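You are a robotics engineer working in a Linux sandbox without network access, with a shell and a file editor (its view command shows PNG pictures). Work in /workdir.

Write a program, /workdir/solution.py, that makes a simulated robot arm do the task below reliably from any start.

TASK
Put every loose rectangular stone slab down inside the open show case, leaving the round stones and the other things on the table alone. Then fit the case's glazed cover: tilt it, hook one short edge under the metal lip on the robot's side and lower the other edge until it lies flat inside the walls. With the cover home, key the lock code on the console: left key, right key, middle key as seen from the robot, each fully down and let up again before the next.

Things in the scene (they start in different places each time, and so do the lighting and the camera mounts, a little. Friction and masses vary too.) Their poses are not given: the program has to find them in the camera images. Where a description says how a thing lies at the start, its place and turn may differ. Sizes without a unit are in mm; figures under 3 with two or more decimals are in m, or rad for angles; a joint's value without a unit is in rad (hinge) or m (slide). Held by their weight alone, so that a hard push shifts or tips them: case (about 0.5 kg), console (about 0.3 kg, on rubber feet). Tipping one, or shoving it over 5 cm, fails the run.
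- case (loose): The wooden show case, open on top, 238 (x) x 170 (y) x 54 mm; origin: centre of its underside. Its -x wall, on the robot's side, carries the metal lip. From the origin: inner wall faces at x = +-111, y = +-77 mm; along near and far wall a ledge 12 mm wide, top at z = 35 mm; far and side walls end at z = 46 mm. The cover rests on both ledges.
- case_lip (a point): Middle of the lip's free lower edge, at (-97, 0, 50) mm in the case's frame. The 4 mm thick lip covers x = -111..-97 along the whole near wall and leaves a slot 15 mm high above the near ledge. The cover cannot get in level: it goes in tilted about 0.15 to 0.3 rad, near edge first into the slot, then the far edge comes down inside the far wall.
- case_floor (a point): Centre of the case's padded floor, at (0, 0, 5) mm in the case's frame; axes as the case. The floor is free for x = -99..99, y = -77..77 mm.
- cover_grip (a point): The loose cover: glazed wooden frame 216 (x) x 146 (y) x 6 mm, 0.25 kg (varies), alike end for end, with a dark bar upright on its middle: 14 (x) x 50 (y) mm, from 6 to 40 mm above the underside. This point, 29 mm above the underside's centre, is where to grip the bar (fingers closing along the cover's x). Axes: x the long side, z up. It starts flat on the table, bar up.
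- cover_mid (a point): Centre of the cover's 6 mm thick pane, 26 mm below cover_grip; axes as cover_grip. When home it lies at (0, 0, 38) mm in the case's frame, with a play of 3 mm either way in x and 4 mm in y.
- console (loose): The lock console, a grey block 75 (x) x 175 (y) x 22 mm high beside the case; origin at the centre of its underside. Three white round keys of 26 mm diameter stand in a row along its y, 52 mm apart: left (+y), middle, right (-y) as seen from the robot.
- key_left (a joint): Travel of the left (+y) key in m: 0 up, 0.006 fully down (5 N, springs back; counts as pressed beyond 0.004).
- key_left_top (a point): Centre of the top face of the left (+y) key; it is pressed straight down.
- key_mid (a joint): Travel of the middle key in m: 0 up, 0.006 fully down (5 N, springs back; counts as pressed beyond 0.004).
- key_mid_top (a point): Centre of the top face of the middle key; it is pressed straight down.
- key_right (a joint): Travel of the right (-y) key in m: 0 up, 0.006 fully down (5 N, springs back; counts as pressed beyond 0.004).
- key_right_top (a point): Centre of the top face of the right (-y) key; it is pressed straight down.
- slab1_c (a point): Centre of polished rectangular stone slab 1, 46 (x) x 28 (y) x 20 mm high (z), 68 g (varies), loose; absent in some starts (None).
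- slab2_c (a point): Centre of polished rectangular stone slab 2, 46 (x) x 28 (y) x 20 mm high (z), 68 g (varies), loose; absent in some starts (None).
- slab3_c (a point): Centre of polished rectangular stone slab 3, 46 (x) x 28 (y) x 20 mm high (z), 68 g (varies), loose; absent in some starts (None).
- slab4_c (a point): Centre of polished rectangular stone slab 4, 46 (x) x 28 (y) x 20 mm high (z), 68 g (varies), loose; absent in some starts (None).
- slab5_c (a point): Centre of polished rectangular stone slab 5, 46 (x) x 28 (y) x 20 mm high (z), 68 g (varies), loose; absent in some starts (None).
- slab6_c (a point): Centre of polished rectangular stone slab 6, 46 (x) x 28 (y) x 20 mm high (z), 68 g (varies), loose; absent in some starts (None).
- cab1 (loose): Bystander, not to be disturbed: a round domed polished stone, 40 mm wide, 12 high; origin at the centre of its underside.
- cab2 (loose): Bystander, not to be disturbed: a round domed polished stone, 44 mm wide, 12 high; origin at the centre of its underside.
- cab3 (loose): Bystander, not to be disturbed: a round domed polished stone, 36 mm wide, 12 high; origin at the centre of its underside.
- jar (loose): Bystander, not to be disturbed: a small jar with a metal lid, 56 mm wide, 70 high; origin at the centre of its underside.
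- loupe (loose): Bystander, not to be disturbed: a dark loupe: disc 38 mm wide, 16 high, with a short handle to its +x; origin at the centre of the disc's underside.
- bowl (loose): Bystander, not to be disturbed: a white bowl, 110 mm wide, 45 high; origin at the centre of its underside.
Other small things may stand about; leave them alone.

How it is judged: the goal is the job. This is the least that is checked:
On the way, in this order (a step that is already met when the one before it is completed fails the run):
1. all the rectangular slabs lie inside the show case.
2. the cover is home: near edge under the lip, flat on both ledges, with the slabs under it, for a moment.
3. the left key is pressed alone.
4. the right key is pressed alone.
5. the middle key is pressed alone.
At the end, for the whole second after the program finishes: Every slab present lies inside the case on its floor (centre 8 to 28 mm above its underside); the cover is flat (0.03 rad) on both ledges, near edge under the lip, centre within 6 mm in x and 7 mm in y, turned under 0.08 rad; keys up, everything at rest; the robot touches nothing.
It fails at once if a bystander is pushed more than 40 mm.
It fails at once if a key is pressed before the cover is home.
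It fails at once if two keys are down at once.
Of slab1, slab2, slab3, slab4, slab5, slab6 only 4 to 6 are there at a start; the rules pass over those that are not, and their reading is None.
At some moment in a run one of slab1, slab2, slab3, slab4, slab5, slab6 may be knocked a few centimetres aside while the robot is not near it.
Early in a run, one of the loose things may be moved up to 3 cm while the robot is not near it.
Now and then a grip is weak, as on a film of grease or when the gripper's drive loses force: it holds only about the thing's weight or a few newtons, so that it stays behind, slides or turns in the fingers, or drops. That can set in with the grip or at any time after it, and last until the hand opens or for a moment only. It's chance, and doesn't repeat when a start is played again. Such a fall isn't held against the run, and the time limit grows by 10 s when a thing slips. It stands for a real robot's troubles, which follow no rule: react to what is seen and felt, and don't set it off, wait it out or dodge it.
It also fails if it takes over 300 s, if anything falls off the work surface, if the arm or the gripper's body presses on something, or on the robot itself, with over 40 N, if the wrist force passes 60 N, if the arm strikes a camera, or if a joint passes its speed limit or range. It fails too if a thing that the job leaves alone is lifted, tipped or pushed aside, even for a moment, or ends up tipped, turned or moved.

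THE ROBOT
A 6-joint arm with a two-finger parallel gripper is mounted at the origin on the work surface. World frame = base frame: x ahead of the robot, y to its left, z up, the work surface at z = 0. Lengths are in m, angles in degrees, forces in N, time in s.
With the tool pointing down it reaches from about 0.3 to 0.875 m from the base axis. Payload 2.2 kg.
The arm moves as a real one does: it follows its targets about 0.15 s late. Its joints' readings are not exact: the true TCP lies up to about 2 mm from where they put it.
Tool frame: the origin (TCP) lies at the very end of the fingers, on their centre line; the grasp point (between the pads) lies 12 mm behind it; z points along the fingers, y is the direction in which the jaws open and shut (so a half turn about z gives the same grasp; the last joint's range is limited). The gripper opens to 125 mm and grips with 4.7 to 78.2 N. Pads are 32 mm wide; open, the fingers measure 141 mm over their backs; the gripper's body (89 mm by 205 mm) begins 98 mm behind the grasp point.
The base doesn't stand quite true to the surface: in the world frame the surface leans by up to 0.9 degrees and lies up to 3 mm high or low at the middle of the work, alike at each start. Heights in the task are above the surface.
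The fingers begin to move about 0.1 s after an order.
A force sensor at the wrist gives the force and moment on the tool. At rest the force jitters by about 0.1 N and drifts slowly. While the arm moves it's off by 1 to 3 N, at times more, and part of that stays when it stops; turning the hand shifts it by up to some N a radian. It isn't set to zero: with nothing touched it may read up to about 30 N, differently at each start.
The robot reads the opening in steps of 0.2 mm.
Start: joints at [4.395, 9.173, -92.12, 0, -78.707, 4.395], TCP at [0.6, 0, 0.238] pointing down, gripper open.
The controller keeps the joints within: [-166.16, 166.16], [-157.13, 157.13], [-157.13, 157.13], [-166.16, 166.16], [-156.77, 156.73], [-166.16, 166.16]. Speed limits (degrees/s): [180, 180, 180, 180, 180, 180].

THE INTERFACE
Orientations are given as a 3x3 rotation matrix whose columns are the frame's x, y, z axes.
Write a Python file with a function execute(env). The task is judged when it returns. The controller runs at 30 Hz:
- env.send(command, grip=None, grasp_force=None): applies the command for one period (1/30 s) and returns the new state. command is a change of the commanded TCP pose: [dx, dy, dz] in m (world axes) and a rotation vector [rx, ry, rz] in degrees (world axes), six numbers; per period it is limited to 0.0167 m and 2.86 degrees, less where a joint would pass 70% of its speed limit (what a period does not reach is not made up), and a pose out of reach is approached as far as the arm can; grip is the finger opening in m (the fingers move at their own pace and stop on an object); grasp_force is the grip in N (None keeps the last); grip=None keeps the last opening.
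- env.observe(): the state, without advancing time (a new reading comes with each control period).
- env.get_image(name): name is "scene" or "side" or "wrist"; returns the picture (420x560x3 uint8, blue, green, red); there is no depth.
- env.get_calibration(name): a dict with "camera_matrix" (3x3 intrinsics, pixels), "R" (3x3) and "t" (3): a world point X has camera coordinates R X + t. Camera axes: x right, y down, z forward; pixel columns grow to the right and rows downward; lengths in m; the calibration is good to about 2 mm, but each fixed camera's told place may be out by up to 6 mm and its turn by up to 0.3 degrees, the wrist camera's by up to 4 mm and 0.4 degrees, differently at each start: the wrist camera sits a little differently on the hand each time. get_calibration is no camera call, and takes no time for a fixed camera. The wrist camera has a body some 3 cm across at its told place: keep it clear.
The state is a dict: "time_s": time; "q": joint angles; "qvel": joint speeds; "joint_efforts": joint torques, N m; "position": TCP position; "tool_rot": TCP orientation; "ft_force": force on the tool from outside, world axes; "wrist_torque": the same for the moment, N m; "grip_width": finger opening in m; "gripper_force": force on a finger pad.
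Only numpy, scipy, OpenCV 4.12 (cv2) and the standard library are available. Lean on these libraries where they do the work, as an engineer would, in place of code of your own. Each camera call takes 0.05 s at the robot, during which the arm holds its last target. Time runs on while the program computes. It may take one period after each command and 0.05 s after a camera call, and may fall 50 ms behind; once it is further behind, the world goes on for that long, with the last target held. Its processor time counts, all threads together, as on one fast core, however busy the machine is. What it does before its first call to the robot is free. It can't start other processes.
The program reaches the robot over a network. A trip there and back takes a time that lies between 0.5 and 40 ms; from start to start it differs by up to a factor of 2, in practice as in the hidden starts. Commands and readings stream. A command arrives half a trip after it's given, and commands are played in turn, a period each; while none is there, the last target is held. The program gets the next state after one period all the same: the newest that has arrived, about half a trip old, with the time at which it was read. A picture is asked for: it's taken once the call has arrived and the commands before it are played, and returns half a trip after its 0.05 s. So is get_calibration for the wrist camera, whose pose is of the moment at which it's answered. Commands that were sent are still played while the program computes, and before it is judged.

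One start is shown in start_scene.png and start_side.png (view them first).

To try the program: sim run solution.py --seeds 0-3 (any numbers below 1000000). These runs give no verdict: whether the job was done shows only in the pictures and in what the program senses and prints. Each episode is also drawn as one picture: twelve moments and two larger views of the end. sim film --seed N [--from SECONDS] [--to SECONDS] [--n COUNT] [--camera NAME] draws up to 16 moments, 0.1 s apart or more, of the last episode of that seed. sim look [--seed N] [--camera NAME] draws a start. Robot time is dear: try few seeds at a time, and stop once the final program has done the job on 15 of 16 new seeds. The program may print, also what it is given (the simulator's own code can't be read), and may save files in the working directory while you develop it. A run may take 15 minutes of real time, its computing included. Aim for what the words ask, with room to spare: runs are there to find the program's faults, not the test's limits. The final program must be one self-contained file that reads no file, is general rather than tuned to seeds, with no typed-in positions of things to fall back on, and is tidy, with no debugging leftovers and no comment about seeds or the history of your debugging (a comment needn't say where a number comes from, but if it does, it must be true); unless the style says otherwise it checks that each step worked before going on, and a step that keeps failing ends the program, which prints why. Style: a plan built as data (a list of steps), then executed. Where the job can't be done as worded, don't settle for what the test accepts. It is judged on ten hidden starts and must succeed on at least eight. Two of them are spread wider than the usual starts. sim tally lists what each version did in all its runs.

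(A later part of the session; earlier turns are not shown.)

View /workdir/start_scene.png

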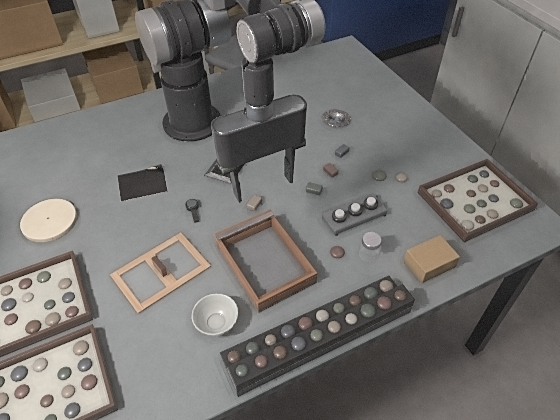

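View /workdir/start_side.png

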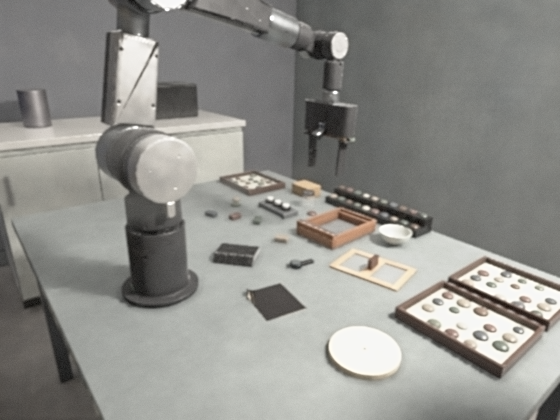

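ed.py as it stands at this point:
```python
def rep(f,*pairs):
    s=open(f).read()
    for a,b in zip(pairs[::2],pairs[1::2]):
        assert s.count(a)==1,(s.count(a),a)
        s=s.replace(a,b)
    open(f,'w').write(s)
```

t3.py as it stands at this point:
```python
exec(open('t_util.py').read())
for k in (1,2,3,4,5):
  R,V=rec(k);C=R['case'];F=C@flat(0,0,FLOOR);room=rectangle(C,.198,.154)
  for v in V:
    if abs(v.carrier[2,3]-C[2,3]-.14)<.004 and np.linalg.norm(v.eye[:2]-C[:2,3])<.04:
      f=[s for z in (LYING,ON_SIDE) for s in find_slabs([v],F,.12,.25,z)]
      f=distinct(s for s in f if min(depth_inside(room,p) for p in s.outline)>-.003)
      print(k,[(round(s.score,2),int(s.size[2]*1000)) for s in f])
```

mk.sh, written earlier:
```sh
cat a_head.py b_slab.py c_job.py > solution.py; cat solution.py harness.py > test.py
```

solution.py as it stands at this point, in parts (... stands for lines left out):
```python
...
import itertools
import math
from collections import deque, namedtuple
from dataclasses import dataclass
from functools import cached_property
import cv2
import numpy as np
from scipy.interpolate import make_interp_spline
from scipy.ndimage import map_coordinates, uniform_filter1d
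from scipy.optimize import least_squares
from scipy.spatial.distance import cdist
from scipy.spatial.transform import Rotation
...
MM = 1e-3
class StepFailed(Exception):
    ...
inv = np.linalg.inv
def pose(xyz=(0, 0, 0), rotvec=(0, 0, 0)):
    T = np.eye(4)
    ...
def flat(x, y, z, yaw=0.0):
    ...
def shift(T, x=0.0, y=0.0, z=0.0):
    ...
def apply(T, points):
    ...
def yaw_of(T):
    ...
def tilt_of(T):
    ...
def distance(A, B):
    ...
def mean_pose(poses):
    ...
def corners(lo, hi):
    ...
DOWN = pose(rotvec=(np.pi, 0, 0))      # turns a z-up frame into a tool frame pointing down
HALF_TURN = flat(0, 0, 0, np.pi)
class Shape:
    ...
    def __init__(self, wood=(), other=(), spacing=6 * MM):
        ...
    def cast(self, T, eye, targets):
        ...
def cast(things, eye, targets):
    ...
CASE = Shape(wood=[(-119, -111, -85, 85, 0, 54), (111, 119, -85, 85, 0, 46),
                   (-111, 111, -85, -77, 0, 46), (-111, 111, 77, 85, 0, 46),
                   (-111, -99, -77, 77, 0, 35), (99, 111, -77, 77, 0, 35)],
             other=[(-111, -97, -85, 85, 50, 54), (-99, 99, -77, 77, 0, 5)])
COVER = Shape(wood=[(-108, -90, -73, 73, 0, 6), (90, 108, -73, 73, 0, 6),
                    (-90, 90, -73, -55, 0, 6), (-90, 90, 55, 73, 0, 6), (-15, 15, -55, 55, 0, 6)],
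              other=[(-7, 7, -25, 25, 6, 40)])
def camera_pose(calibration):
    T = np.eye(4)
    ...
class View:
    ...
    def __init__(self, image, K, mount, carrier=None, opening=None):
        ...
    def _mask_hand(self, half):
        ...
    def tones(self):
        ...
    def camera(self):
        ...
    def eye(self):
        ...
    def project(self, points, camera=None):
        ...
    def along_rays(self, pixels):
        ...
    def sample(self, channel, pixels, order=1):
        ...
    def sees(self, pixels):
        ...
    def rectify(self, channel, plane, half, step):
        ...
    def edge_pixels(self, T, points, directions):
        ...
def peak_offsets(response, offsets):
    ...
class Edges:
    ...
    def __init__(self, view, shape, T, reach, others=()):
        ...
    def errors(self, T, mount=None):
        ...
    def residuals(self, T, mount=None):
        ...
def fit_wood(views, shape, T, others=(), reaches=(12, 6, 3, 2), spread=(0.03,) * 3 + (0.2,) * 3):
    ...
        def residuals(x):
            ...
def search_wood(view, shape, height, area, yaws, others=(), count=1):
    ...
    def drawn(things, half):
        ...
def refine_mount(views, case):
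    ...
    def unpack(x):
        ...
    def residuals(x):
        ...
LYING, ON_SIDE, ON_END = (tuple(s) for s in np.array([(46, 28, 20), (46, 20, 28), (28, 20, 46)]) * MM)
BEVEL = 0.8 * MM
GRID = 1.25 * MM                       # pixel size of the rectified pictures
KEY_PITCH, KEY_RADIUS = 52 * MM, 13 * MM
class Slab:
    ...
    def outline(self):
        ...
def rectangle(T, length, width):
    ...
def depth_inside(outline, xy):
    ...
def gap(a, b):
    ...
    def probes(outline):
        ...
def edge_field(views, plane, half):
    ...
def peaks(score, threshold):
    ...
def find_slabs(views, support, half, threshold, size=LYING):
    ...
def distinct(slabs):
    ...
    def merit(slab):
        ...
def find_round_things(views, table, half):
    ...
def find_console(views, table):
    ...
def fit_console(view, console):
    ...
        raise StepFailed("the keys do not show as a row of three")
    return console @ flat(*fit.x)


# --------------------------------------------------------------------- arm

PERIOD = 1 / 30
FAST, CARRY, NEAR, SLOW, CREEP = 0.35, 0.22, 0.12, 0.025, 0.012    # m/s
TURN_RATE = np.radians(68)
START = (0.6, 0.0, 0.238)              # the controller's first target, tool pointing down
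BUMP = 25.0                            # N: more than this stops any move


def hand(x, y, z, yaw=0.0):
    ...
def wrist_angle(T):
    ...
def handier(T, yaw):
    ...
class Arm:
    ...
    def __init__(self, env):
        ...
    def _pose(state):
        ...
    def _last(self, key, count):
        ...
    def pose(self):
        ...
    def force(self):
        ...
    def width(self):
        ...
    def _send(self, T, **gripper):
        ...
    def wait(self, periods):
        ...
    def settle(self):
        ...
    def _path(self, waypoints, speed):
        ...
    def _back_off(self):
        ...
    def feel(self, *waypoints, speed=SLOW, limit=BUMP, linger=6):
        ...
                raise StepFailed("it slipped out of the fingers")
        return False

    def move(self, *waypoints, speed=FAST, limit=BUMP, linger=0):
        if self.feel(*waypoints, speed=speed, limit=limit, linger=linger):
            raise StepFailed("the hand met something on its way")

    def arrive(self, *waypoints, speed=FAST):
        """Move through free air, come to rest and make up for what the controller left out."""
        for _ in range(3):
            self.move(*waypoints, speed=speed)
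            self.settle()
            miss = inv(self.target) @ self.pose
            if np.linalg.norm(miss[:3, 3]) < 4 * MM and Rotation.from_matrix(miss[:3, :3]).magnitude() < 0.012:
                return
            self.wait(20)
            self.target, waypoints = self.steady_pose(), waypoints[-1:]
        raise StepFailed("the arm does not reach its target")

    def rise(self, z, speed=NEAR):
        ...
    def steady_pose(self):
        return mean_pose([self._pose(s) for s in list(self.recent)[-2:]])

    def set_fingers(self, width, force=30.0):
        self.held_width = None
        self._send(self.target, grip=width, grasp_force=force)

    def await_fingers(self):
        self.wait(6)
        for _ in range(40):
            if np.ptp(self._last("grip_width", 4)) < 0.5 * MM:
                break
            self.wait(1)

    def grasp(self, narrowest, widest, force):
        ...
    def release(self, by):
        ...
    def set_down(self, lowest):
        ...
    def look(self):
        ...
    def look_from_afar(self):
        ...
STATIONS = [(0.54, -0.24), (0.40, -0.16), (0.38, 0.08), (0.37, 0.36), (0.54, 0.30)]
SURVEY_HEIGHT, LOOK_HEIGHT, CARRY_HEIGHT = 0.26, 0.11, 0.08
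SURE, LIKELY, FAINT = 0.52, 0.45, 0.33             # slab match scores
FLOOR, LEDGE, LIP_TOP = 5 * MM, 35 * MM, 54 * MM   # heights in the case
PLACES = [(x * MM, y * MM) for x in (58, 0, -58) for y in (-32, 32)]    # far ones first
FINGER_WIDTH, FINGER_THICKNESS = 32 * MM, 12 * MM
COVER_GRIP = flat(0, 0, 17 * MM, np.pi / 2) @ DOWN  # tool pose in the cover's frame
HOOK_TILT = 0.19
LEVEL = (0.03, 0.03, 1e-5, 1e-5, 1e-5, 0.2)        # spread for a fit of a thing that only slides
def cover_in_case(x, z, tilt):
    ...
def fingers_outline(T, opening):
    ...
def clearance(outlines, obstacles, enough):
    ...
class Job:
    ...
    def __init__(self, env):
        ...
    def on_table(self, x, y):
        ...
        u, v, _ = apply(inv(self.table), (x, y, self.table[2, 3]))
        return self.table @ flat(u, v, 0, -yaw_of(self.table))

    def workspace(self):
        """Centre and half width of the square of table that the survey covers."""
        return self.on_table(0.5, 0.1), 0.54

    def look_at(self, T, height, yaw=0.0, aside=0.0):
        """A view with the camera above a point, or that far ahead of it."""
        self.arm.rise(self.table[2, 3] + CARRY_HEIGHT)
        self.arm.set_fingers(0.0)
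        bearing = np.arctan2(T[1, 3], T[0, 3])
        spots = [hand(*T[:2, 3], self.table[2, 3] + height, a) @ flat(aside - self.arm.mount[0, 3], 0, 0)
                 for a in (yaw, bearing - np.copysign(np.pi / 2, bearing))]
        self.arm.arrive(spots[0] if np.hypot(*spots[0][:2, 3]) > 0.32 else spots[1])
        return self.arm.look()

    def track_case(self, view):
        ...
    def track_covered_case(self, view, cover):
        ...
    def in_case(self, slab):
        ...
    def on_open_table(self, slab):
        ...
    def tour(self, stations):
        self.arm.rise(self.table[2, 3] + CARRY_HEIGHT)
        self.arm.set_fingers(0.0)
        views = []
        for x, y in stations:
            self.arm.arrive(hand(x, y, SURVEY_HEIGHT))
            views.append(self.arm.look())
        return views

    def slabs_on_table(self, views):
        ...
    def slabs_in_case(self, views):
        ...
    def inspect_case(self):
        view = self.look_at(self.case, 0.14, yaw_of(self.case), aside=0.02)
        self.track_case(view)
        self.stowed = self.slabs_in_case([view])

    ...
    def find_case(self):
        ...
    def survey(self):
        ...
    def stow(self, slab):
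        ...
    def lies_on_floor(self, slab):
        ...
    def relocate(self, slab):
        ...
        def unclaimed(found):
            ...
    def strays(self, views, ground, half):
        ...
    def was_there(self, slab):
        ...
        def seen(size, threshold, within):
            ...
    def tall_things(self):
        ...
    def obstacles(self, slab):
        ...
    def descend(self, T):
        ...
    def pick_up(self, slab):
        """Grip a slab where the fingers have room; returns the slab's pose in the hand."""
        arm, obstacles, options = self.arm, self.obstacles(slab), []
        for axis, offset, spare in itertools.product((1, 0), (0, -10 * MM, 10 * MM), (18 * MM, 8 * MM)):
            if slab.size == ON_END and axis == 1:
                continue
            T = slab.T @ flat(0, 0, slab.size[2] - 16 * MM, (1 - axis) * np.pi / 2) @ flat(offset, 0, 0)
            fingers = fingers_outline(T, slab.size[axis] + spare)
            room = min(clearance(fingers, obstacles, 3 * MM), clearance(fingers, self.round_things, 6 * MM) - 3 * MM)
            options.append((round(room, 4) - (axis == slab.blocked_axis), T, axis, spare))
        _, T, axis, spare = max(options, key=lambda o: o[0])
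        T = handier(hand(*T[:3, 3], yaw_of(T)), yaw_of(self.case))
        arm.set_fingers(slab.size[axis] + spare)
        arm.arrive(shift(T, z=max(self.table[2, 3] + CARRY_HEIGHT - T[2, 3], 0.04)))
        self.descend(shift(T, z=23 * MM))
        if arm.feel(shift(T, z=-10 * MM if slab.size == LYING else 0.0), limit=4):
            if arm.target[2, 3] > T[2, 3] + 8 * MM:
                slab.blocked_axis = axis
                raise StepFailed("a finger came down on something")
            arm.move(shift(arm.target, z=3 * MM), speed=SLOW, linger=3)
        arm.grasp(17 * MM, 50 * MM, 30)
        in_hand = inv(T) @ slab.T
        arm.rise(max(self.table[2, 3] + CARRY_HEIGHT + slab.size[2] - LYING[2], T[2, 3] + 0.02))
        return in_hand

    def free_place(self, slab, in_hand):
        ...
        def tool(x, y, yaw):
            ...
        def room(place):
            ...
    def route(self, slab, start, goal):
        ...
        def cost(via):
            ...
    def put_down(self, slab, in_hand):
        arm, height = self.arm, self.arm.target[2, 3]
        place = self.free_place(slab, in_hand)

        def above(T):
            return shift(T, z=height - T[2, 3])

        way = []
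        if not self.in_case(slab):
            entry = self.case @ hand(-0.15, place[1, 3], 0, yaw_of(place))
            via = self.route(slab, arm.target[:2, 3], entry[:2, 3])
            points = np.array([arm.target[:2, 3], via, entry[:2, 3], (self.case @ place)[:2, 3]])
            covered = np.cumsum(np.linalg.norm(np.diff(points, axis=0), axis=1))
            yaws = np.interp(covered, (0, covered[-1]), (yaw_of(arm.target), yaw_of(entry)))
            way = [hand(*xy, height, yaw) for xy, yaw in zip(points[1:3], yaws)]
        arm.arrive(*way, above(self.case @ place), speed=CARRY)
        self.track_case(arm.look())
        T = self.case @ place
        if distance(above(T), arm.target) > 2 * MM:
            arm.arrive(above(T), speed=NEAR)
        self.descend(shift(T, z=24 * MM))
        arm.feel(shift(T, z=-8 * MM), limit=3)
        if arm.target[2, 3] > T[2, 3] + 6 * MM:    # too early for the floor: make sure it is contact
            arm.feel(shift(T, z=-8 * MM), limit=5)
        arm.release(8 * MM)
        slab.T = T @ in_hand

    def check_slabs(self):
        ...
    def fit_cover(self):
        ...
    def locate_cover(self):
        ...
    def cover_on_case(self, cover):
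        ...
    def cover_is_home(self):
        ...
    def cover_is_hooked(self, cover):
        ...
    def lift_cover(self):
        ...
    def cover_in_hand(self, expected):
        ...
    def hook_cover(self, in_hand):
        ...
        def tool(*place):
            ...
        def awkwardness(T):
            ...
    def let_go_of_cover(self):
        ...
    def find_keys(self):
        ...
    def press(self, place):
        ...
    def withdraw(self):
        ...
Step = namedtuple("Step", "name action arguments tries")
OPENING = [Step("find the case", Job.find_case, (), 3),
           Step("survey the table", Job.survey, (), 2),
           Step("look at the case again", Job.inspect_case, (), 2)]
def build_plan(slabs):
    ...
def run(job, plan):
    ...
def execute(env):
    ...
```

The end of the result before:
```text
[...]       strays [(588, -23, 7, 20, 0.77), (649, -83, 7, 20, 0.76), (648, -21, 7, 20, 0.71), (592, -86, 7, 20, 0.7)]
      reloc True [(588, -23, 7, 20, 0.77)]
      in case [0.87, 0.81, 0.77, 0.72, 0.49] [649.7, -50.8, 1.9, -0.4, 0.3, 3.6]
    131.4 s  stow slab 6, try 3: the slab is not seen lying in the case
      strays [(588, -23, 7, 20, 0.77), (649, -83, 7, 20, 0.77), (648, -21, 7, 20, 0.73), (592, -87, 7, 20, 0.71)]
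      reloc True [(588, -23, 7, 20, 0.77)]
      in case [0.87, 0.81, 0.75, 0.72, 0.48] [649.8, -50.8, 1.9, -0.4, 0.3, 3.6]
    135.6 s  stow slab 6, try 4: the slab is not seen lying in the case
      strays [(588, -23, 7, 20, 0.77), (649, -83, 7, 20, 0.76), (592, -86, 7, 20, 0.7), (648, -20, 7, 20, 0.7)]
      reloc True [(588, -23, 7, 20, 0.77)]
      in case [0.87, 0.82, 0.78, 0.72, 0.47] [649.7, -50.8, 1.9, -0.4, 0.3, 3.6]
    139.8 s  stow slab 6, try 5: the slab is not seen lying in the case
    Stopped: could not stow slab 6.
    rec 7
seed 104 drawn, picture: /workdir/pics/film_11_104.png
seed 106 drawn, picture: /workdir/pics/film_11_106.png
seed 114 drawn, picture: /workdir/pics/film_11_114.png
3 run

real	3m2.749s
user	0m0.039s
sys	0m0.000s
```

```bash
cd /workdir; python3 - <<'E'
from ed import rep
rep('c_job.py','def look_at(self, T, height, yaw=0.0, aside=0.0):','def look_at(self, T, height, yaw=0.0, aside=0.0, opening=0.0):',
'''        self.arm.set_fingers(0.0)
        bearing''','''        self.arm.set_fingers(opening)
        bearing''',
'self.look_at(self.case, 0.14, yaw_of(self.case), aside=0.02)','self.look_at(self.case, 0.15, yaw_of(self.case), aside=0.025, opening=0.125)',
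'''        return self.arm.look()

    def track_case''','''        self.arm.await_fingers(0)
        return self.arm.look()

    def track_case''',
'''    def await_fingers(self):
        self.wait(6)''','''    def await_fingers(self, lead=6):
        self.wait(lead)''')
E
sh mk.sh; cat > t3.py <<'E'
exec(open('t_util.py').read())
from scipy.signal import find_peaks
from scipy.ndimage import median_filter
for k in (6,7,8):
  R,V=rec(k)
  L=np.array(R['log']);L[:,1:7]*=1000;L[:,10]*=1000
  f=np.linalg.norm(L[:,7:10]-median_filter(L[:,7:10],(61,1)),axis=1)
  P=find_peaks(f,height=10,distance=20)[0]
  print([(L[i,0].round(1).item(),int(f[i]),int(L[i,6]),int(L[i,10])) for i in P])
i=f.argmax();print(L[i-10:i+16].round(1))
print(L[(L[:,0]>73.5)&(L[:,0]<76.5)][::3].round(1))
E
python3 t3.py
```

```text
[(29.0, 25, 3, 46), (35.5, 17, 10, 27), (44.5, 22, 3, 46), (50.8, 18, 8, 27), (59.7, 25, 3, 46), (66.5, 20, 11, 27), (74.7, 25, 3, 46), (81.5, 16, 10, 27), (90.2, 22, 3, 45), (97.2, 23, 11, 27), (106.2, 32, 3, 46), (113.1, 19, 10, 27)]
[(28.6, 27, 3, 45), (34.9, 16, 11, 27), (42.8, 28, 3, 45), (51.9, 28, 3, 45), (58.6, 11, 10, 27), (66.8, 23, 3, 46), (73.5, 16, 11, 27), (81.6, 19, 3, 45), (88.4, 16, 11, 27), (97.4, 33, 3, 46), (113.5, 27, 3, 46), (120.7, 23, 11, 27)]
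[(28.1, 24, 3, 45), (34.7, 11, 11, 27), (43.2, 28, 3, 45), (49.9, 15, 10, 27), (58.0, 20, 3, 46), (65.1, 13, 11, 27), (74.4, 37, 3, 46), (84.3, 36, 3, 46), (99.0, 23, 2, 45), (106.4, 22, 11, 27), (115.1, 34, 3, 46), (122.6, 25, 11, 27)]
[[ 74.1 400.  141.3   3.1 400.1 141.3   7.9   3.4  -3.1   0.4  46.1   0. ]
 [ 74.1 400.  141.3   2.3 400.1 141.3   7.1   3.6  -3.5   1.   46.1   0. ]
 [ 74.2 400.  141.3   1.5 400.1 141.3   6.2   3.4  -3.5   1.3  46.1   0. ]
 [ 74.2 400.  141.3   0.6 400.1 141.3   5.4   3.5  -3.2   1.4  46.1   0. ]
 [ 74.2 400.  141.3  -0.2 400.1 141.3   4.6   3.8  -3.6   1.3  46.1   0. ]
 [ 74.3 400.  141.3  -1.  400.1 141.3   3.7   3.3  -3.6   1.4  46.1   0.1]
 [ 74.3 400.  141.3  -1.8 400.1 141.3   3.6   1.2  -3.8   7.5  46.1   2.5]
 [ 74.3 400.  141.3  -2.2 400.1 141.3   3.5  -0.3  -3.5  18.9  46.1   8.9]
 [ 74.4 400.1 141.3   3.5 400.2 141.3   3.5  -2.5  -3.3  28.4  46.1  13.8]
 [ 74.4 400.1 141.3   3.5 400.1 141.3   3.4  -4.1  -3.3  35.8  46.1  17.5]
 [ 74.4 400.1 141.3   3.5 400.1 141.3   3.4  -5.   -3.4  37.2  46.1  18.2]
 [ 74.5 400.1 141.3   3.5 400.1 141.3   3.5  -3.7  -3.7  31.5  46.1  15.3]
 [ 74.5 400.1 141.3   3.5 400.1 141.3   3.5  -1.5  -3.7  23.7  46.1  11.3]
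 [ 74.5 400.1 141.3   3.5 400.1 141.3   3.5  -0.1  -3.3  17.1  46.1   8.1]
 [ 74.6 400.1 141.3   3.5 400.1 141.3   3.6   0.7  -3.7  12.9  46.1   5.9]
 [ 74.6 400.1 141.3   3.5 400.1 141.3   3.6   1.   -3.6  10.3  46.1   4.7]
 [ 74.6 400.1 141.3   3.5 400.2 141.3   3.6   1.3  -3.7   8.9  46.1   4. ]
 [ 74.7 400.1 141.3   3.8 400.1 141.3   3.6   1.5  -3.5   8.3  46.1   3.6]
 [ 74.7 400.1 141.3   4.4 400.1 141.3   3.6   1.8  -3.7   7.6  46.1   3.5]
 [ 74.7 400.1 141.3   5.2 400.1 141.3   3.6   1.8  -3.6   7.4  46.1   3.3]
 [ 74.8 400.1 141.3   5.9 400.1 141.3   3.6   2.1  -3.5   6.1  46.1   2.7]
 [ 74.8 400.1 141.3   6.4 400.1 141.3   3.7   2.9  -3.3   3.9  46.1   1.5]
 [ 74.8 400.1 141.3   6.5 400.1 141.3   3.7   3.4  -3.4   0.9  46.1   0.1]
 [ 74.9 400.1 141.3   6.5 399.9 141.2   4.    3.3  -3.1   0.3  46.1   0. ]
 [ 74.9 400.1 141.3   6.5 399.7 141.2   4.5   3.3  -3.2   0.6  46.1   0. ]
 [ 74.9 400.1 141.3   6.5 399.8 141.2   5.1   3.6  -3.    0.7  46.1   0. ]]
[[ 73.5 400.  141.3  18.1 400.  141.2  22.8   3.3  -3.8   1.   46.1   0. ]
 [ 73.6 400.  141.3  15.6 400.1 141.2  20.4   3.7  -3.7   0.4  46.1   0. ]
 [ 73.7 400.  141.3  13.1 400.1 141.2  17.9   2.9  -3.5   0.8  46.1   0. ]
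 [ 73.8 400.  141.3  10.6 400.1 141.2  15.4   3.1  -3.    0.6  46.1   0. ]
 [ 73.9 400.  141.3   8.1 400.1 141.2  12.9   3.5  -3.    1.2  46.1   0. ]
 [ 74.  400.  141.3   5.6 400.1 141.2  10.4   3.6  -2.7   0.7  46.1   0. ]
 [ 74.1 400.  141.3   3.1 400.1 141.3   7.9   3.4  -3.1   0.4  46.1   0. ]
 [ 74.2 400.  141.3   0.6 400.1 141.3   5.4   3.5  -3.2   1.4  46.1   0. ]
 [ 74.3 400.  141.3  -1.8 400.1 141.3   3.6   1.2  -3.8   7.5  46.1   2.5]
 [ 74.4 400.1 141.3   3.5 400.1 141.3   3.4  -4.1  -3.3  35.8  46.1  17.5]
 [ 74.5 400.1 141.3   3.5 400.1 141.3   3.5  -1.5  -3.7  23.7  46.1  11.3]
 [ 74.6 400.1 141.3   3.5 400.1 141.3   3.6   1.   -3.6  10.3  46.1   4.7]
 [ 74.7 400.1 141.3   4.4 400.1 141.3   3.6   1.8  -3.7   7.6  46.1   3.5]
 [ 74.8 400.1 141.3   6.4 400.1 141.3   3.7   2.9  -3.3   3.9  46.1   1.5]
 [ 74.9 400.1 141.3   6.5 399.7 141.2   4.5   3.3  -3.2   0.6  46.1   0. ]
 [ 75.  400.1 141.3   6.5 399.9 141.2   5.8   3.7  -3.3   1.   46.1   0. ]
 [ 75.1 400.1 141.3   6.5 399.5 141.    6.2   3.4  -3.4   0.8  42.9   0. ]
 [ 75.2 400.1 141.3   6.5 399.5 141.    6.3   3.2  -3.1  -0.   28.   30. ]
 [ 75.3 400.1 141.3   6.5 399.3 140.9   6.4   3.6  -3.4   0.1  28.   30. ]
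 [ 75.4 400.1 141.3   7.7 399.3 140.9   6.4   3.4  -3.4  -0.1  28.   30. ]
 [ 75.5 400.1 141.3  12.8 399.5 141.1   7.1   3.3  -3.1  -0.3  28.   30. ]
 [ 75.6 400.1 141.3  22.6 399.1 140.9   9.7   2.9  -3.3  -0.8  28.   30. ]
 [ 75.7 400.1 141.3  34.5 399.2 140.9  16.6   3.4  -3.   -0.8  28.   30. ]
 [ 75.8 400.1 141.3  46.5 400.  141.3  27.3   4.3  -3.1   0.5  28.   30. ]
 [ 75.9 400.1 141.3  58.5 400.6 141.6  39.3   3.8  -2.5   0.6  28.   30. ]
 [ 76.  400.1 141.3  70.2 400.5 141.6  51.1   3.9  -5.   -0.8  28.   30. ]
 [ 76.1 400.1 141.3  79.2 400.4 141.5  62.8   3.5  -4.3  -0.8  28.    6.3]
 [ 76.2 400.1 141.3  83.3 400.7 141.7  73.5   4.   -3.6  -0.5  28.    4.3]
 [ 76.3 400.1 141.3  84.1 401.  141.8  80.8   3.8  -3.5   1.4   7.3   0. ]
 [ 76.4 400.1 141.3  84.1 400.5 141.6  83.5   3.8  -3.2   1.    0.8   0. ]]
```

```bash
cd /workdir; python3 - <<'E'
from ed import rep
rep('c_job.py','0.35, 0.22, 0.12, 0.025, 0.012','0.35, 0.22, 0.12, 0.022, 0.011',
'''    def arrive(self''','''    def touch_down(self, T, beyond, limit):
        """Go down until contact, which is expected at a pose; returns how far above it that came."""
        if not self.feel(shift(T, z=5 * MM), limit=limit, linger=0):
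            self.feel(shift(T, z=-beyond), speed=CREEP, limit=limit)
        return self.target[2, 3] - T[2, 3]

    def arrive(self''',
'''        if arm.feel(shift(T, z=-10 * MM if slab.size == LYING else 0.0), limit=4):
            if arm.target[2, 3] > T[2, 3] + 8 * MM:
                slab.blocked_axis = axis
                raise StepFailed("a finger came down on something")
            arm.move(shift(arm.target, z=3 * MM), speed=SLOW, linger=3)
''','''        # The fingers feel for the surface beside a flat slab, and grip from just above it.
        if arm.touch_down(shift(T, z=-3 * MM), 7 * MM if slab.size == LYING else 0.0, limit=3.5) > 11 * MM:
            slab.blocked_axis = axis
            raise StepFailed("a finger came down on something")
        arm.move(shift(arm.target, z=3 * MM), speed=SLOW, linger=3)
''',
'slab.size[2] - 16 * MM','slab.size[2] - 17 * MM',
'''        arm.feel(shift(T, z=-8 * MM), limit=3)
        if arm.target[2, 3] > T[2, 3] + 6 * MM:    # too early for the floor: make sure it is contact
            arm.feel(shift(T, z=-8 * MM), limit=5)
''','''        if arm.touch_down(T, 8 * MM, limit=3) > 6 * MM:
            arm.touch_down(T, 8 * MM, limit=5)     # too early for the floor: make sure it is contact
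''',
'self.descend(shift(T, z=23 * MM))','self.descend(shift(T, z=24 * MM))' ,
)
E
sh mk.sh; sed -n '/^# -* arm/,$p' solution.py; awk 'length>120{print FILENAME": "FNR": "length}' a_head.py b_slab.py c_job.py
```

```text
# --------------------------------------------------------------------- arm

PERIOD = 1 / 30
FAST, CARRY, NEAR, SLOW, CREEP = 0.35, 0.22, 0.12, 0.022, 0.011    # m/s
TURN_RATE = np.radians(68)
START = (0.6, 0.0, 0.238)              # the controller's first target, tool pointing down
BUMP = 25.0                            # N: more than this stops any move


def hand(x, y, z, yaw=0.0):
    """A tool pose pointing straight down."""
    return flat(x, y, z, yaw) @ DOWN


def wrist_angle(T):
    """Roughly the last joint's angle for a tool pose."""
    return np.arctan2(T[1, 3], T[0, 3]) + 0.08 - yaw_of(T)


def handier(T, yaw):
    """Of a tool pose and its half turn, the one within the wrist's range and nearer to a yaw."""
    return min((T, T @ HALF_TURN), key=lambda P: abs(yaw_of(P) - yaw) + 10 * (abs(wrist_angle(P)) > 2.65))


class Arm:
    """Smooth, force-guarded moves, the gripper and the cameras."""

    def __init__(self, env):
        self.env = env
        self.state = env.observe()
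        self.recent = deque([self.state], maxlen=9)
        self.target = hand(*START)
        self.held_width = None         # least width of the thing in the fingers
        self.felt = []                 # (height, upward force) through the last move
        mounts = []
        for _ in range(4):
            self.wait(3)
            calibration = env.get_calibration("wrist")
            mounts.append(inv(self.pose) @ camera_pose(calibration))
        self.K, self.mount = calibration["camera_matrix"], mean_pose(mounts)

    @staticmethod
    def _pose(state):
        T = np.eye(4)
        T[:3, :3], T[:3, 3] = state["tool_rot"], state["position"]
        return T

    def _last(self, key, count):
        return np.array([s[key] for s in self.recent][-count:])

    @property
    def pose(self):
        return self._pose(self.state)

    @property
    def force(self):
        return self._last("ft_force", 2).mean(0)

    @property
    def width(self):
        return self.state["grip_width"]

    def _send(self, T, **gripper):
        turn = Rotation.from_matrix(T[:3, :3] @ self.target[:3, :3].T).as_rotvec(degrees=True)
        self.state = self.env.send([*(T[:3, 3] - self.target[:3, 3]), *turn], **gripper)
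        self.target = T
        self.recent.append(self.state)

    def wait(self, periods):
        for _ in range(periods):
            self._send(self.target)

    def settle(self):
        self.wait(8)
        for _ in range(15):
            if np.ptp(self._last("position", 4), axis=0).max() < 0.25 * MM:
                break
            self.wait(1)

    def _path(self, waypoints, speed):
        """Poses, one per period, along straight lines with the corners and ends smoothed."""
        knots = np.array([[*T[:3, 3], *Rotation.from_matrix((T @ DOWN)[:3, :3]).as_euler("ZYX")]
                          for T in (self.target, *waypoints)])
        legs = np.diff(knots, axis=0)
        spans = np.maximum(np.linalg.norm(legs[:, :3], axis=1) / speed, np.linalg.norm(legs[:, 3:], axis=1) / TURN_RATE)
        times = np.r_[0, np.cumsum(spans + 1e-6)]
        windows = (7, 5) if speed > SLOW else (3,)
        margin = sum(w // 2 for w in windows) * PERIOD
        path = make_interp_spline(times, knots, k=1)(
            np.clip(np.arange(-margin, times[-1] + margin + PERIOD, PERIOD), 0, times[-1]))
        for window in windows:
            path = uniform_filter1d(path, window, axis=0, mode="nearest")
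        return [pose(p[:3], Rotation.from_euler("ZYX", p[3:]).as_rotvec()) @ DOWN for p in path[1:]]

    def _back_off(self):
        """Take the command back to where the hand is, which ends any push."""
        here = self.pose
        while distance(self.target, here) > 0.015:
            self._send(shift(self.target, *(here - self.target)[:3, 3] * 0.015 / distance(self.target, here)))
        self._send(shift(self.target, *(here - self.target)[:3, 3]))
        self.settle()

    def feel(self, *waypoints, speed=SLOW, limit=BUMP, linger=6):
        """Move until the force has changed by the limit; returns whether it did."""
        before, self.felt = self.force, []
        path = self._path(waypoints, speed)
        for T in path + path[-1:] * linger:
            self._send(T)
            self.felt.append((self.pose[2, 3], self.force[2]))
            if np.linalg.norm(self.force - before) > limit:
                self._back_off()
                return True
            if self.held_width and self.width < self.held_width - 6 * MM:
                self.held_width = None
                raise StepFailed("it slipped out of the fingers")
        return False

    def move(self, *waypoints, speed=FAST, limit=BUMP, linger=0):
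        if self.feel(*waypoints, speed=speed, limit=limit, linger=linger):
            raise StepFailed("the hand met something on its way")

    def touch_down(self, T, beyond, limit):
        """Go down until contact, which is expected at a pose; returns how far above it that came."""
        if not self.feel(shift(T, z=5 * MM), limit=limit, linger=0):
            self.feel(shift(T, z=-beyond), speed=CREEP, limit=limit)
        return self.target[2, 3] - T[2, 3]

    def arrive(self, *waypoints, speed=FAST):
        """Move through free air, come to rest and make up for what the controller left out."""
        for _ in range(3):
            self.move(*waypoints, speed=speed)
            self.settle()
            miss = inv(self.target) @ self.pose
            if np.linalg.norm(miss[:3, 3]) < 4 * MM and Rotation.from_matrix(miss[:3, :3]).magnitude() < 0.012:
                return
            self.wait(20)
            self.target, waypoints = self.steady_pose(), waypoints[-1:]
        raise StepFailed("the arm does not reach its target")

    def rise(self, z, speed=NEAR):
        if self.target[2, 3] < z:
            self.move(shift(self.target, z=z - self.target[2, 3]), speed=speed)

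    def steady_pose(self):
        return mean_pose([self._pose(s) for s in list(self.recent)[-2:]])

    def set_fingers(self, width, force=30.0):
        self.held_width = None
        self._send(self.target, grip=width, grasp_force=force)

    def await_fingers(self, lead=6):
        self.wait(lead)
        for _ in range(40):
            if np.ptp(self._last("grip_width", 4)) < 0.5 * MM:
                break
            self.wait(1)

    def grasp(self, narrowest, widest, force):
        self.set_fingers(0.0, force)
        self.await_fingers()
        if not narrowest < self.width < widest:
            raise StepFailed(f"the fingers closed to {self.width / MM:.0f} mm")
        self.held_width = narrowest

    def release(self, by):
        self.set_fingers(self.width + by)
        self.await_fingers()

    def set_down(self, lowest):
        """Lower whatever is still held until it rests on something."""
        if self.held_width:
            self.held_width = None
            self.settle()
            self.feel(shift(self.target, z=min(0.0, lowest - self.target[2, 3])), limit=4)

    def look(self):
        return View(self.env.get_image("wrist"), self.K, self.mount, self.steady_pose(), self.width)

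    def look_from_afar(self):
        calibration = self.env.get_calibration("scene")
        return View(self.env.get_image("scene"), calibration["camera_matrix"], camera_pose(calibration))


# --------------------------------------------------------------------- job

# Where the hand stands to survey the part of the table within reach.
STATIONS = [(0.54, -0.24), (0.40, -0.16), (0.38, 0.08), (0.37, 0.36), (0.54, 0.30)]
SURVEY_HEIGHT, LOOK_HEIGHT, CARRY_HEIGHT = 0.26, 0.11, 0.08
SURE, LIKELY, FAINT = 0.52, 0.45, 0.33             # slab match scores

FLOOR, LEDGE, LIP_TOP = 5 * MM, 35 * MM, 54 * MM   # heights in the case
PLACES = [(x * MM, y * MM) for x in (58, 0, -58) for y in (-32, 32)]    # far ones first
FINGER_WIDTH, FINGER_THICKNESS = 32 * MM, 12 * MM

COVER_GRIP = flat(0, 0, 17 * MM, np.pi / 2) @ DOWN  # tool pose in the cover's frame
HOOK_TILT = 0.19
LEVEL = (0.03, 0.03, 1e-5, 1e-5, 1e-5, 0.2)        # spread for a fit of a thing that only slides


def cover_in_case(x, z, tilt):
    """The cover's pose in the case with its near lower edge at x, z (mm) and its far end raised."""
    return pose((x * MM, 0, z * MM), (0, -tilt, 0)) @ flat(108 * MM, 0, 0)


def fingers_outline(T, opening):
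    return [rectangle(T @ flat(0, side * (opening + FINGER_THICKNESS) / 2, 0), FINGER_WIDTH, FINGER_THICKNESS)
            for side in (-1, 1)]


def clearance(outlines, obstacles, enough):
    near = [(a, b) for a in outlines for b in obstacles
            if (a.min(0) < b.max(0) + enough).all() and (b.min(0) < a.max(0) + enough).all()]
    return min([enough] + [gap(a, b) for a, b in near])


class Job:
    """What is known about the table, and the steps of the plan."""

    def __init__(self, env):
        self.arm = Arm(env)
        self.table = np.eye(4)
        self.case = self.cover = self.console = None
        self.first_views, self.round_things = [], []
        self.loose, self.stowed, self.slab_count = [], [], 0

    # ---- looking

    def on_table(self, x, y):
        """A frame on the table's surface under a point."""
        u, v, _ = apply(inv(self.table), (x, y, self.table[2, 3]))
        return self.table @ flat(u, v, 0, -yaw_of(self.table))

    def workspace(self):
        """Centre and half width of the square of table that the survey covers."""
        return self.on_table(0.5, 0.1), 0.54

    def look_at(self, T, height, yaw=0.0, aside=0.0, opening=0.0):
        """A view with the camera above a point, or that far ahead of it."""
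        self.arm.rise(self.table[2, 3] + CARRY_HEIGHT)
        self.arm.set_fingers(opening)
        bearing = np.arctan2(T[1, 3], T[0, 3])
        spots = [hand(*T[:2, 3], self.table[2, 3] + height, a) @ flat(aside - self.arm.mount[0, 3], 0, 0)
                 for a in (yaw, bearing - np.copysign(np.pi / 2, bearing))]
        self.arm.arrive(spots[0] if np.hypot(*spots[0][:2, 3]) > 0.32 else spots[1])
        self.arm.await_fingers(0)
        return self.arm.look()

    def track_case(self, view):
        """Update the case's pose, searching for it if it has been moved."""
        T, agreement = fit_wood([view], CASE, self.case, spread=LEVEL, reaches=(6, 3, 2))
        if agreement < 0.8:
            yaws = yaw_of(self.case) + np.radians(range(-20, 21, 4))
            guess = search_wood(view, CASE, self.case[2, 3], (self.case, 0.06), yaws)[0]
            guess = self.on_table(*guess[:2, 3]) @ flat(0, 0, 0, yaw_of(guess))
            T, agreement = max((T, agreement), fit_wood([view], CASE, guess, spread=LEVEL), key=lambda f: f[1])
        if agreement < 0.6:
            raise StepFailed("the case is not to be made out")
        self.case = T

    def track_covered_case(self, view, cover):
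        """Update the case's pose from what shows of it around the cover."""
        if np.linalg.norm((cover - self.case)[:2, 3]) < 0.08:
            T, agreement = fit_wood([view], CASE, self.case, [(COVER, cover)], spread=LEVEL)
            if agreement > 0.75:
                self.case = T

    def in_case(self, slab):
        return depth_inside(rectangle(self.case, 0.222, 0.154), slab.T[:2, 3]) > 0

    def on_open_table(self, slab):
        """Within reach, and not part of the case, the cover or the console."""
        taken = [rectangle(self.case, 0.238, 0.170), rectangle(self.cover, 0.216, 0.146),
                 rectangle(self.console, 0.075, 0.175)]
        return 0.27 < np.hypot(*slab.T[:2, 3]) < 0.86 and all(depth_inside(o, slab.T[:2, 3]) < 0 for o in taken)

    def tour(self, stations):
        self.arm.rise(self.table[2, 3] + CARRY_HEIGHT)
        self.arm.set_fingers(0.0)
        views = []
        for x, y in stations:
            self.arm.arrive(hand(x, y, SURVEY_HEIGHT))
            views.append(self.arm.look())
        return views

    def slabs_on_table(self, views):
        return [s for s in find_slabs(views, *self.workspace(), LIKELY) if self.on_open_table(s)]

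    def slabs_in_case(self, views):
        """The slabs on the floor, low enough for the cover; a faint match will do where one was put."""
        floor = self.case @ flat(0, 0, FLOOR)
        found = [s for size, threshold in ((LYING, FAINT), (ON_SIDE, SURE))
                 for s in find_slabs(views, floor, 0.12, threshold, size)]
        room = rectangle(self.case, 0.198, 0.154)
        found = distinct(s for s in found if min(depth_inside(room, p) for p in s.outline) > -3 * MM)
        return [s for s in found if s.score > (0.6 if s.size == LYING else 0.7)
                or any(distance(s.T, k.T) < 6 * MM for k in self.stowed)]

    def inspect_case(self):
        view = self.look_at(self.case, 0.15, yaw_of(self.case), aside=0.025, opening=0.125)
        self.track_case(view)
        self.stowed = self.slabs_in_case([view])

    # ---- steps: getting to know the table

    def find_case(self):
        """Find the case, and calibrate the wrist camera and the table's plane on it."""
        arm = self.arm
        arm.set_fingers(0.0)
        arm.arrive(hand(*STATIONS[2], SURVEY_HEIGHT))
        afar = arm.look_from_afar()
        case = search_wood(afar, CASE, 0.0, (flat(0.6, 0, 0), 0.3), np.radians(range(-50, 51, 5)))[0]
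        self.cover = search_wood(afar, COVER, 0.0, (flat(0.55, 0, 0), 0.48), np.radians(range(-90, 90, 6)), [(CASE, case)])[0]
        views = []
        for yaw, lean in ((1.35, -0.3), (0.0, 0.0), (-1.35, 0.3)):
            arm.arrive(hand(*case[:2, 3], 0.19, yaw) @ flat(-0.05, 0, 0) @ pose(rotvec=(lean, 0, 0)))
            views.append(arm.look())
            if len(views) == 1:
                case = search_wood(views[0], CASE, 0.0, (case, 0.06), yaw_of(case) + np.radians(range(-12, 13, 3)))[0]
                case = fit_wood(views, CASE, case)[0]
        case, mount = refine_mount(views, case)
        for view in views:
            view.mount = mount
        if fit_wood(views, CASE, case, reaches=(2,))[1] < 0.8 or tilt_of(case) > 0.03:
            raise StepFailed("the views of the case do not agree")
        self.case, self.table, arm.mount = case, case, mount
        self.first_views = views[1:2]

    def survey(self):
        views = self.first_views[:1] + self.tour(STATIONS)
        self.first_views = views
        self.console = find_console(views, self.table)
        self.loose = sorted(self.slabs_on_table(views), key=lambda s: distance(s.T, self.case))
        self.round_things = [o for o in find_round_things(views, *self.workspace())
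                             if all(depth_inside(s.outline, o.mean(0)) < 0 for s in self.loose)]
        self.slab_count = min(6, sum(s.score > SURE for s in self.loose))
        if not self.loose:
            raise StepFailed("no slabs are in sight")

    # ---- steps: the slabs

    def stow(self, slab):
        """Put one slab on the case's floor; one that is not found is left to check_slabs."""
        if not self.relocate(slab):
            self.loose.remove(slab)
< truncated lines 345-410 >
... def obstacles(self, slab):
        return self.tall_things() + [s.outline for s in self.loose + self.stowed if s is not slab]

    def descend(self, T):
        """Go down to a pose, slowly if the fingers pass close by something tall."""
        roomy = clearance(fingers_outline(T, self.arm.width), self.tall_things(), 10 * MM) >= 10 * MM
        self.arm.move(T, speed=NEAR if roomy else SLOW, limit=BUMP if roomy else 6, linger=5)

    def pick_up(self, slab):
        """Grip a slab where the fingers have room; returns the slab's pose in the hand."""
        arm, obstacles, options = self.arm, self.obstacles(slab), []
        for axis, offset, spare in itertools.product((1, 0), (0, -10 * MM, 10 * MM), (18 * MM, 8 * MM)):
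            if slab.size == ON_END and axis == 1:
                continue
            T = slab.T @ flat(0, 0, slab.size[2] - 17 * MM, (1 - axis) * np.pi / 2) @ flat(offset, 0, 0)
            fingers = fingers_outline(T, slab.size[axis] + spare)
            room = min(clearance(fingers, obstacles, 3 * MM), clearance(fingers, self.round_things, 6 * MM) - 3 * MM)
            options.append((round(room, 4) - (axis == slab.blocked_axis), T, axis, spare))
        _, T, axis, spare = max(options, key=lambda o: o[0])
        T = handier(hand(*T[:3, 3], yaw_of(T)), yaw_of(self.case))
        arm.set_fingers(slab.size[axis] + spare)
        arm.arrive(shift(T, z=max(self.table[2, 3] + CARRY_HEIGHT - T[2, 3], 0.04)))
        self.descend(shift(T, z=24 * MM))
        # The fingers feel for the surface beside a flat slab, and grip from just above it.
        if arm.touch_down(shift(T, z=-3 * MM), 7 * MM if slab.size == LYING else 0.0, limit=3.5) > 11 * MM:
            slab.blocked_axis = axis
            raise StepFailed("a finger came down on something")
        arm.move(shift(arm.target, z=3 * MM), speed=SLOW, linger=3)
        arm.grasp(17 * MM, 50 * MM, 30)
        in_hand = inv(T) @ slab.T
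        arm.rise(max(self.table[2, 3] + CARRY_HEIGHT + slab.size[2] - LYING[2], T[2, 3] + 0.02))
        return in_hand

    def free_place(self, slab, in_hand):
        """Tool pose, in the case's frame, that sets a slab on free floor."""
        obstacles = self.obstacles(slab)
        grid = [(x * MM, y * MM, yaw) for yaw in (0, np.pi / 2) for x in range(70, -71, -10) for y in range(-40, 41, 10)]

        def tool(x, y, yaw):
            return hand(x, y, FLOOR + in_hand[2, 3], yaw) @ flat(-in_hand[0, 3], 0, 0)

        def room(place):
            T = self.case @ tool(*place)
            body = rectangle(T @ flat(in_hand[0, 3], 0, 0), LYING[0], self.arm.width)
            return round(clearance(fingers_outline(T, self.arm.width + 8 * MM) + [body], obstacles, 4 * MM), 4)

        usual = [(x, y, 0) for x, y in PLACES]
        place = next((p for p in usual if room(p) >= 4 * MM), None) or max(usual + grid, key=room)
        T = tool(*place)
        # Leaning beyond its balance, a slab held on end falls flat when it is let go.
        return T @ pose(rotvec=(0, -0.6, 0)) if slab.size == ON_END else T

    def route(self, slab, start, goal):
        """A waypoint on a short way that keeps a carried slab from passing over other things."""
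        keys = [apply(self.console, (0, i * KEY_PITCH, 0))[:2] for i in (-1, 0, 1)]
        things = [o.mean(0) for o in self.round_things] + [s.T[:2, 3] for s in self.loose if s is not slab]
        spots, radii = np.array(keys + things), np.array([0.08] * 3 + [0.05] * len(things))
        weights = np.array([100] * 3 + [10] * len(things))

        def cost(via):
            legs = [np.linspace(a, b, 15) for a, b in ((start, via), (via, goal))]
            return sum(np.linalg.norm(leg[-1] - leg[0])
                       * (1 + 10 * (weights * np.maximum(radii - cdist(leg, spots), 0)).sum(1).mean()) for leg in legs)

        vias = (start + goal) / 2 + np.mgrid[-3:4, -3:4].reshape(2, -1).T * 0.03
        return min((v for v in vias if np.hypot(*v) > 0.32), key=cost)

    def put_down(self, slab, in_hand):
        arm, height = self.arm, self.arm.target[2, 3]
        place = self.free_place(slab, in_hand)

        def above(T):
            return shift(T, z=height - T[2, 3])

        way = []
        if not self.in_case(slab):
            entry = self.case @ hand(-0.15, place[1, 3], 0, yaw_of(place))
            via = self.route(slab, arm.target[:2, 3], entry[:2, 3])
            points = np.array([arm.target[:2, 3], via, entry[:2, 3], (self.case @ place)[:2, 3]])
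            covered = np.cumsum(np.linalg.norm(np.diff(points, axis=0), axis=1))
            yaws = np.interp(covered, (0, covered[-1]), (yaw_of(arm.target), yaw_of(entry)))
            way = [hand(*xy, height, yaw) for xy, yaw in zip(points[1:3], yaws)]
        arm.arrive(*way, above(self.case @ place), speed=CARRY)
        self.track_case(arm.look())
        T = self.case @ place
        if distance(above(T), arm.target) > 2 * MM:
            arm.arrive(above(T), speed=NEAR)
        self.descend(shift(T, z=24 * MM))
        if arm.touch_down(T, 8 * MM, limit=3) > 6 * MM:
            arm.touch_down(T, 8 * MM, limit=5)     # too early for the floor: make sure it is contact
        arm.release(8 * MM)
        slab.T = T @ in_hand

    def check_slabs(self):
        """Survey the table again, and stow whatever is still out."""
        views = self.tour(STATIONS[::-1])
        self.loose = self.slabs_on_table(views)
        self.inspect_case()
        if len(self.stowed) + len(self.loose) < max(self.slab_count, 4):
            strays = self.strays(views + [self.arm.look()], *self.workspace())
            self.loose = [Slab(s.T, fell=True) for s in strays if all(distance(s.T, k.T) > 10 * MM for k in self.stowed)]
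        for slab in list(self.loose):
            self.stow(slab)
        if len(self.stowed) < max(self.slab_count, 4):
            raise StepFailed(f"only {len(self.stowed)} slabs are seen in the case")

    # ---- steps: the cover

    def fit_cover(self):
        """Bring the cover home from wherever it lies."""
        self.locate_cover()
        if self.cover_is_home():
            return
        try:
            self.hook_cover(self.lift_cover())
        finally:
            self.let_go_of_cover()
        self.locate_cover()
        if not self.cover_is_home():
            raise StepFailed("the cover does not lie home")

    def locate_cover(self):
        """Measure the cover from above, searching for it if it is not where it was."""
        case = [(CASE, self.case)]
        for _ in range(4):
            grip = handier(self.cover @ COVER_GRIP, yaw_of(self.arm.target))
            view = self.look_at(self.cover, 0.17, yaw_of(grip), aside=-0.01)
            T, agreement = fit_wood([view], COVER, self.cover, case)
            if agreement < 0.85:
                guesses = [g for height in (0.0, 0.045) for g in search_wood(
                    view, COVER, self.table[2, 3] + height, (self.cover, 0.12), np.radians(range(-90, 90, 6)), case, 2)]
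                fits = [(T, agreement)] + [fit_wood([view], COVER, g, case) for g in guesses]
                T, agreement = max(fits, key=lambda f: f[1])
            if agreement < 0.6:
                self.arm.arrive(hand(*STATIONS[3], SURVEY_HEIGHT))
                T = search_wood(self.arm.look_from_afar(), COVER, self.table[2, 3], (flat(0.55, 0, 0), 0.48),
                                np.radians(range(-90, 90, 6)), case)[0]
            centred = np.linalg.norm((T - self.cover)[:2, 3]) < 0.04
            self.cover = T
            if agreement >= 0.6 and centred:
                self.track_covered_case(view, T)
                self.cover = fit_wood([view], COVER, T, [(CASE, self.case)], reaches=(3, 2))[0]
                return
        raise StepFailed("the cover is not to be made out")

    def cover_on_case(self, cover):
        """The cover's pose in the case's frame, its -x end towards the lip."""
        T = inv(self.case) @ cover
        return T if T[0, 0] > 0 else T @ HALF_TURN

    def cover_is_home(self):
        T = self.cover_on_case(self.cover)
        return bool((np.abs(T[:3, 3] - (0, 0, LEDGE)) < np.array([5, 6, 6.5]) * MM).all()
                    and tilt_of(T) < 0.03 and abs(yaw_of(T)) < 0.06)

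    def cover_is_hooked(self, cover):
        """Whether part of the cover's near edge is under the lip."""
        edge = apply(self.cover_on_case(cover), [(-0.108, y, 0.003) for y in (-0.073, 0.073)])
        return any(-0.115 < x < -0.094 and abs(y) < 0.08 and 0.02 < z < 0.05 for x, y, z in edge)

    def lift_cover(self):
        """Grip the bar and lift the cover clear; returns its pose in the hand."""
        arm, hooked = self.arm, self.cover_is_hooked(self.cover)
        self.cover = self.case @ self.cover_on_case(self.cover)
        grip = handier(self.cover @ COVER_GRIP, yaw_of(arm.target))
        arm.set_fingers(44 * MM)
        arm.arrive(grip @ flat(0, 0, -0.06))
        arm.move(grip @ flat(0, 0, -0.027), speed=NEAR, linger=4)
        arm.move(grip, speed=SLOW, limit=6, linger=3)
        arm.grasp(11 * MM, 18 * MM, 60)
        in_hand = inv(grip) @ self.cover
        if hooked:
            edge = self.cover @ flat(-0.108, 0, 0)
            edge[2, 3] = max(edge[2, 3], self.case[2, 3] + LEDGE)
            raised = flat(*edge[:3, 3], yaw_of(edge)) @ cover_in_case(0, 1, HOOK_TILT) @ inv(in_hand)
            arm.move(raised, speed=SLOW)
            arm.move(shift(raised, *(self.case[:3, 0] * 25 * MM)), speed=SLOW)
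        arm.rise(self.case[2, 3] + 0.10 + 0.11 * tilt_of(self.cover))
        arm.settle()
        return self.cover_in_hand(in_hand)

    def cover_in_hand(self, expected):
        """Measure how the cover sits in the fingers; it may have slid or turned in them."""
        view = self.arm.look()
        spread = (1 * MM, 5 * MM, 5 * MM, 0.05, 1e-4, 0.01)    # the pads hold its pitch
        fits = []
        for slid in (0, 10 * MM, 20 * MM):
            guess = view.carrier @ expected @ flat(0, 0, -slid)
            fits.append(fit_wood([view], COVER, guess, [(CASE, self.case)], spread=spread))
            if fits[-1][1] > 0.8:
                break
        T, agreement = max(fits, key=lambda f: f[1])
        if agreement < 0.5:
            raise StepFailed("the cover is not seen in the hand")
        self.track_covered_case(view, T)
        return inv(view.carrier) @ T

    def hook_cover(self, in_hand):
        """Tilt the cover, slide its near edge under the lip and lower the far edge."""
        arm = self.arm

        def tool(*place):
            return self.case @ cover_in_case(*place) @ inv(in_hand)

        def awkwardness(T):
            return abs(yaw_of(T) - yaw_of(arm.target)) + 10 * (abs(wrist_angle(T)) > 2.65)

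        in_hand = min((in_hand, in_hand @ HALF_TURN), key=lambda h: awkwardness(self.case @ inv(h)))
        arm.arrive(tool(-87, 66, HOOK_TILT), speed=CARRY)
        in_hand = self.cover_in_hand(in_hand)
        arm.move(tool(-87, 58, HOOK_TILT), tool(-87, 40, HOOK_TILT), speed=SLOW, limit=6, linger=8)
        in_hand = self.cover_in_hand(in_hand)
        arm.move(tool(-90, 40, HOOK_TILT), tool(-101, 39.5, HOOK_TILT), speed=SLOW, limit=3.5, linger=6)
        arm.feel(tool(-108.5, 38.5, HOOK_TILT), speed=CREEP, limit=3.5)
        in_hand = self.cover_in_hand(in_hand)
        if not self.cover_is_hooked(arm.pose @ in_hand):
            raise StepFailed("the cover's edge is not under the lip")
        arm.feel(*(tool(-108.3, z, tilt) for z, tilt in ((38.5, HOOK_TILT), (37.5, 0.1), (37, 0.03))), limit=6, linger=0)
        arm.feel(tool(-108.3, 37, 0.01), tool(-108.3, 32, 0), speed=CREEP, limit=5)
        arm.held_width = None

    def let_go_of_cover(self):
        """Lower the cover onto what is under it if it is still held, and draw the fingers out."""
        arm = self.arm
        arm.set_down(self.table[2, 3] + 0.015)
        arm.set_fingers(40 * MM)
        arm.await_fingers()
        self.cover = arm.pose @ inv(COVER_GRIP)
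        arm.move(arm.target @ flat(0, 0, -0.04), speed=NEAR)

    # ---- steps: the keys

    def find_keys(self):
        view = self.look_at(self.console, LOOK_HEIGHT, yaw_of(self.console))
        self.console = fit_console(view, find_console([view], self.table))

    def press(self, place):
        """Press the key that lies that many pitches to the left of the middle one."""
        arm = self.arm
        top = hand(*apply(self.console, (0, place * KEY_PITCH, 0)), yaw_of(self.console))
        arm.arrive(shift(top, z=22 * MM), speed=NEAR)
        arm.move(shift(top, z=10 * MM), speed=SLOW, limit=6, linger=6)
        bottomed = arm.feel(shift(top, z=-14 * MM), speed=CREEP, limit=9)
        heights, forces = np.array(arm.felt).T
        arm.move(shift(top, z=22 * MM), speed=NEAR, limit=2 * BUMP, linger=6)
        # A key gives way like a spring before it stops; anything else stops the hand at once.
        springy = forces[np.abs(heights - heights[-1] - 2.5 * MM) < 1.5 * MM]
        if not bottomed or not springy.size or springy.mean() - np.median(forces[:10]) < 1.2:
            raise StepFailed("the key did not go down")

    def withdraw(self):
        self.arm.rise(self.table[2, 3] + 0.15)
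        self.arm.settle()


# -------------------------------------------------------------------- plan

Step = namedtuple("Step", "name action arguments tries")

OPENING = [Step("find the case", Job.find_case, (), 3),
           Step("survey the table", Job.survey, (), 2),
           Step("look at the case again", Job.inspect_case, (), 2)]


def build_plan(slabs):
    return [*(Step(f"stow slab {i}", Job.stow, (slab,), 5) for i, slab in enumerate(slabs, 1)),
            Step("check that every slab is in the case", Job.check_slabs, (), 3),
            Step("fit the cover", Job.fit_cover, (), 5),
            Step("find the keys", Job.find_keys, (), 3),
            Step("press the left key", Job.press, (1,), 2),
            Step("press the right key", Job.press, (-1,), 2),
            Step("press the middle key", Job.press, (0,), 2),
            Step("withdraw", Job.withdraw, (), 1)]


def run(job, plan):
    """Carry out the steps in turn; returns whether all of them worked."""
    for step in plan:
        for attempt in range(1, step.tries + 1):
            try:
                outcome = step.action(job, *step.arguments) or "done"
            except StepFailed as failure:
                print(f"{job.arm.state['time_s']:5.1f} s  {step.name}, try {attempt}: {failure}")
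            else:
                print(f"{job.arm.state['time_s']:5.1f} s  {step.name}: {outcome}")
                break
        else:
            print(f"Stopped: could not {step.name}.")
            return False
    return True


def execute(env):
    job = Job(env)
    if run(job, OPENING) and run(job, build_plan(job.loose)):
        print("The job is done.")
b_slab.py: 111: 126
b_slab.py: 143: 121
c_job.py: 314: 126
c_job.py: 396: 127
c_job.py: 404: 123
c_job.py: 448: 121
c_job.py: 512: 121
c_job.py: 629: 121
```

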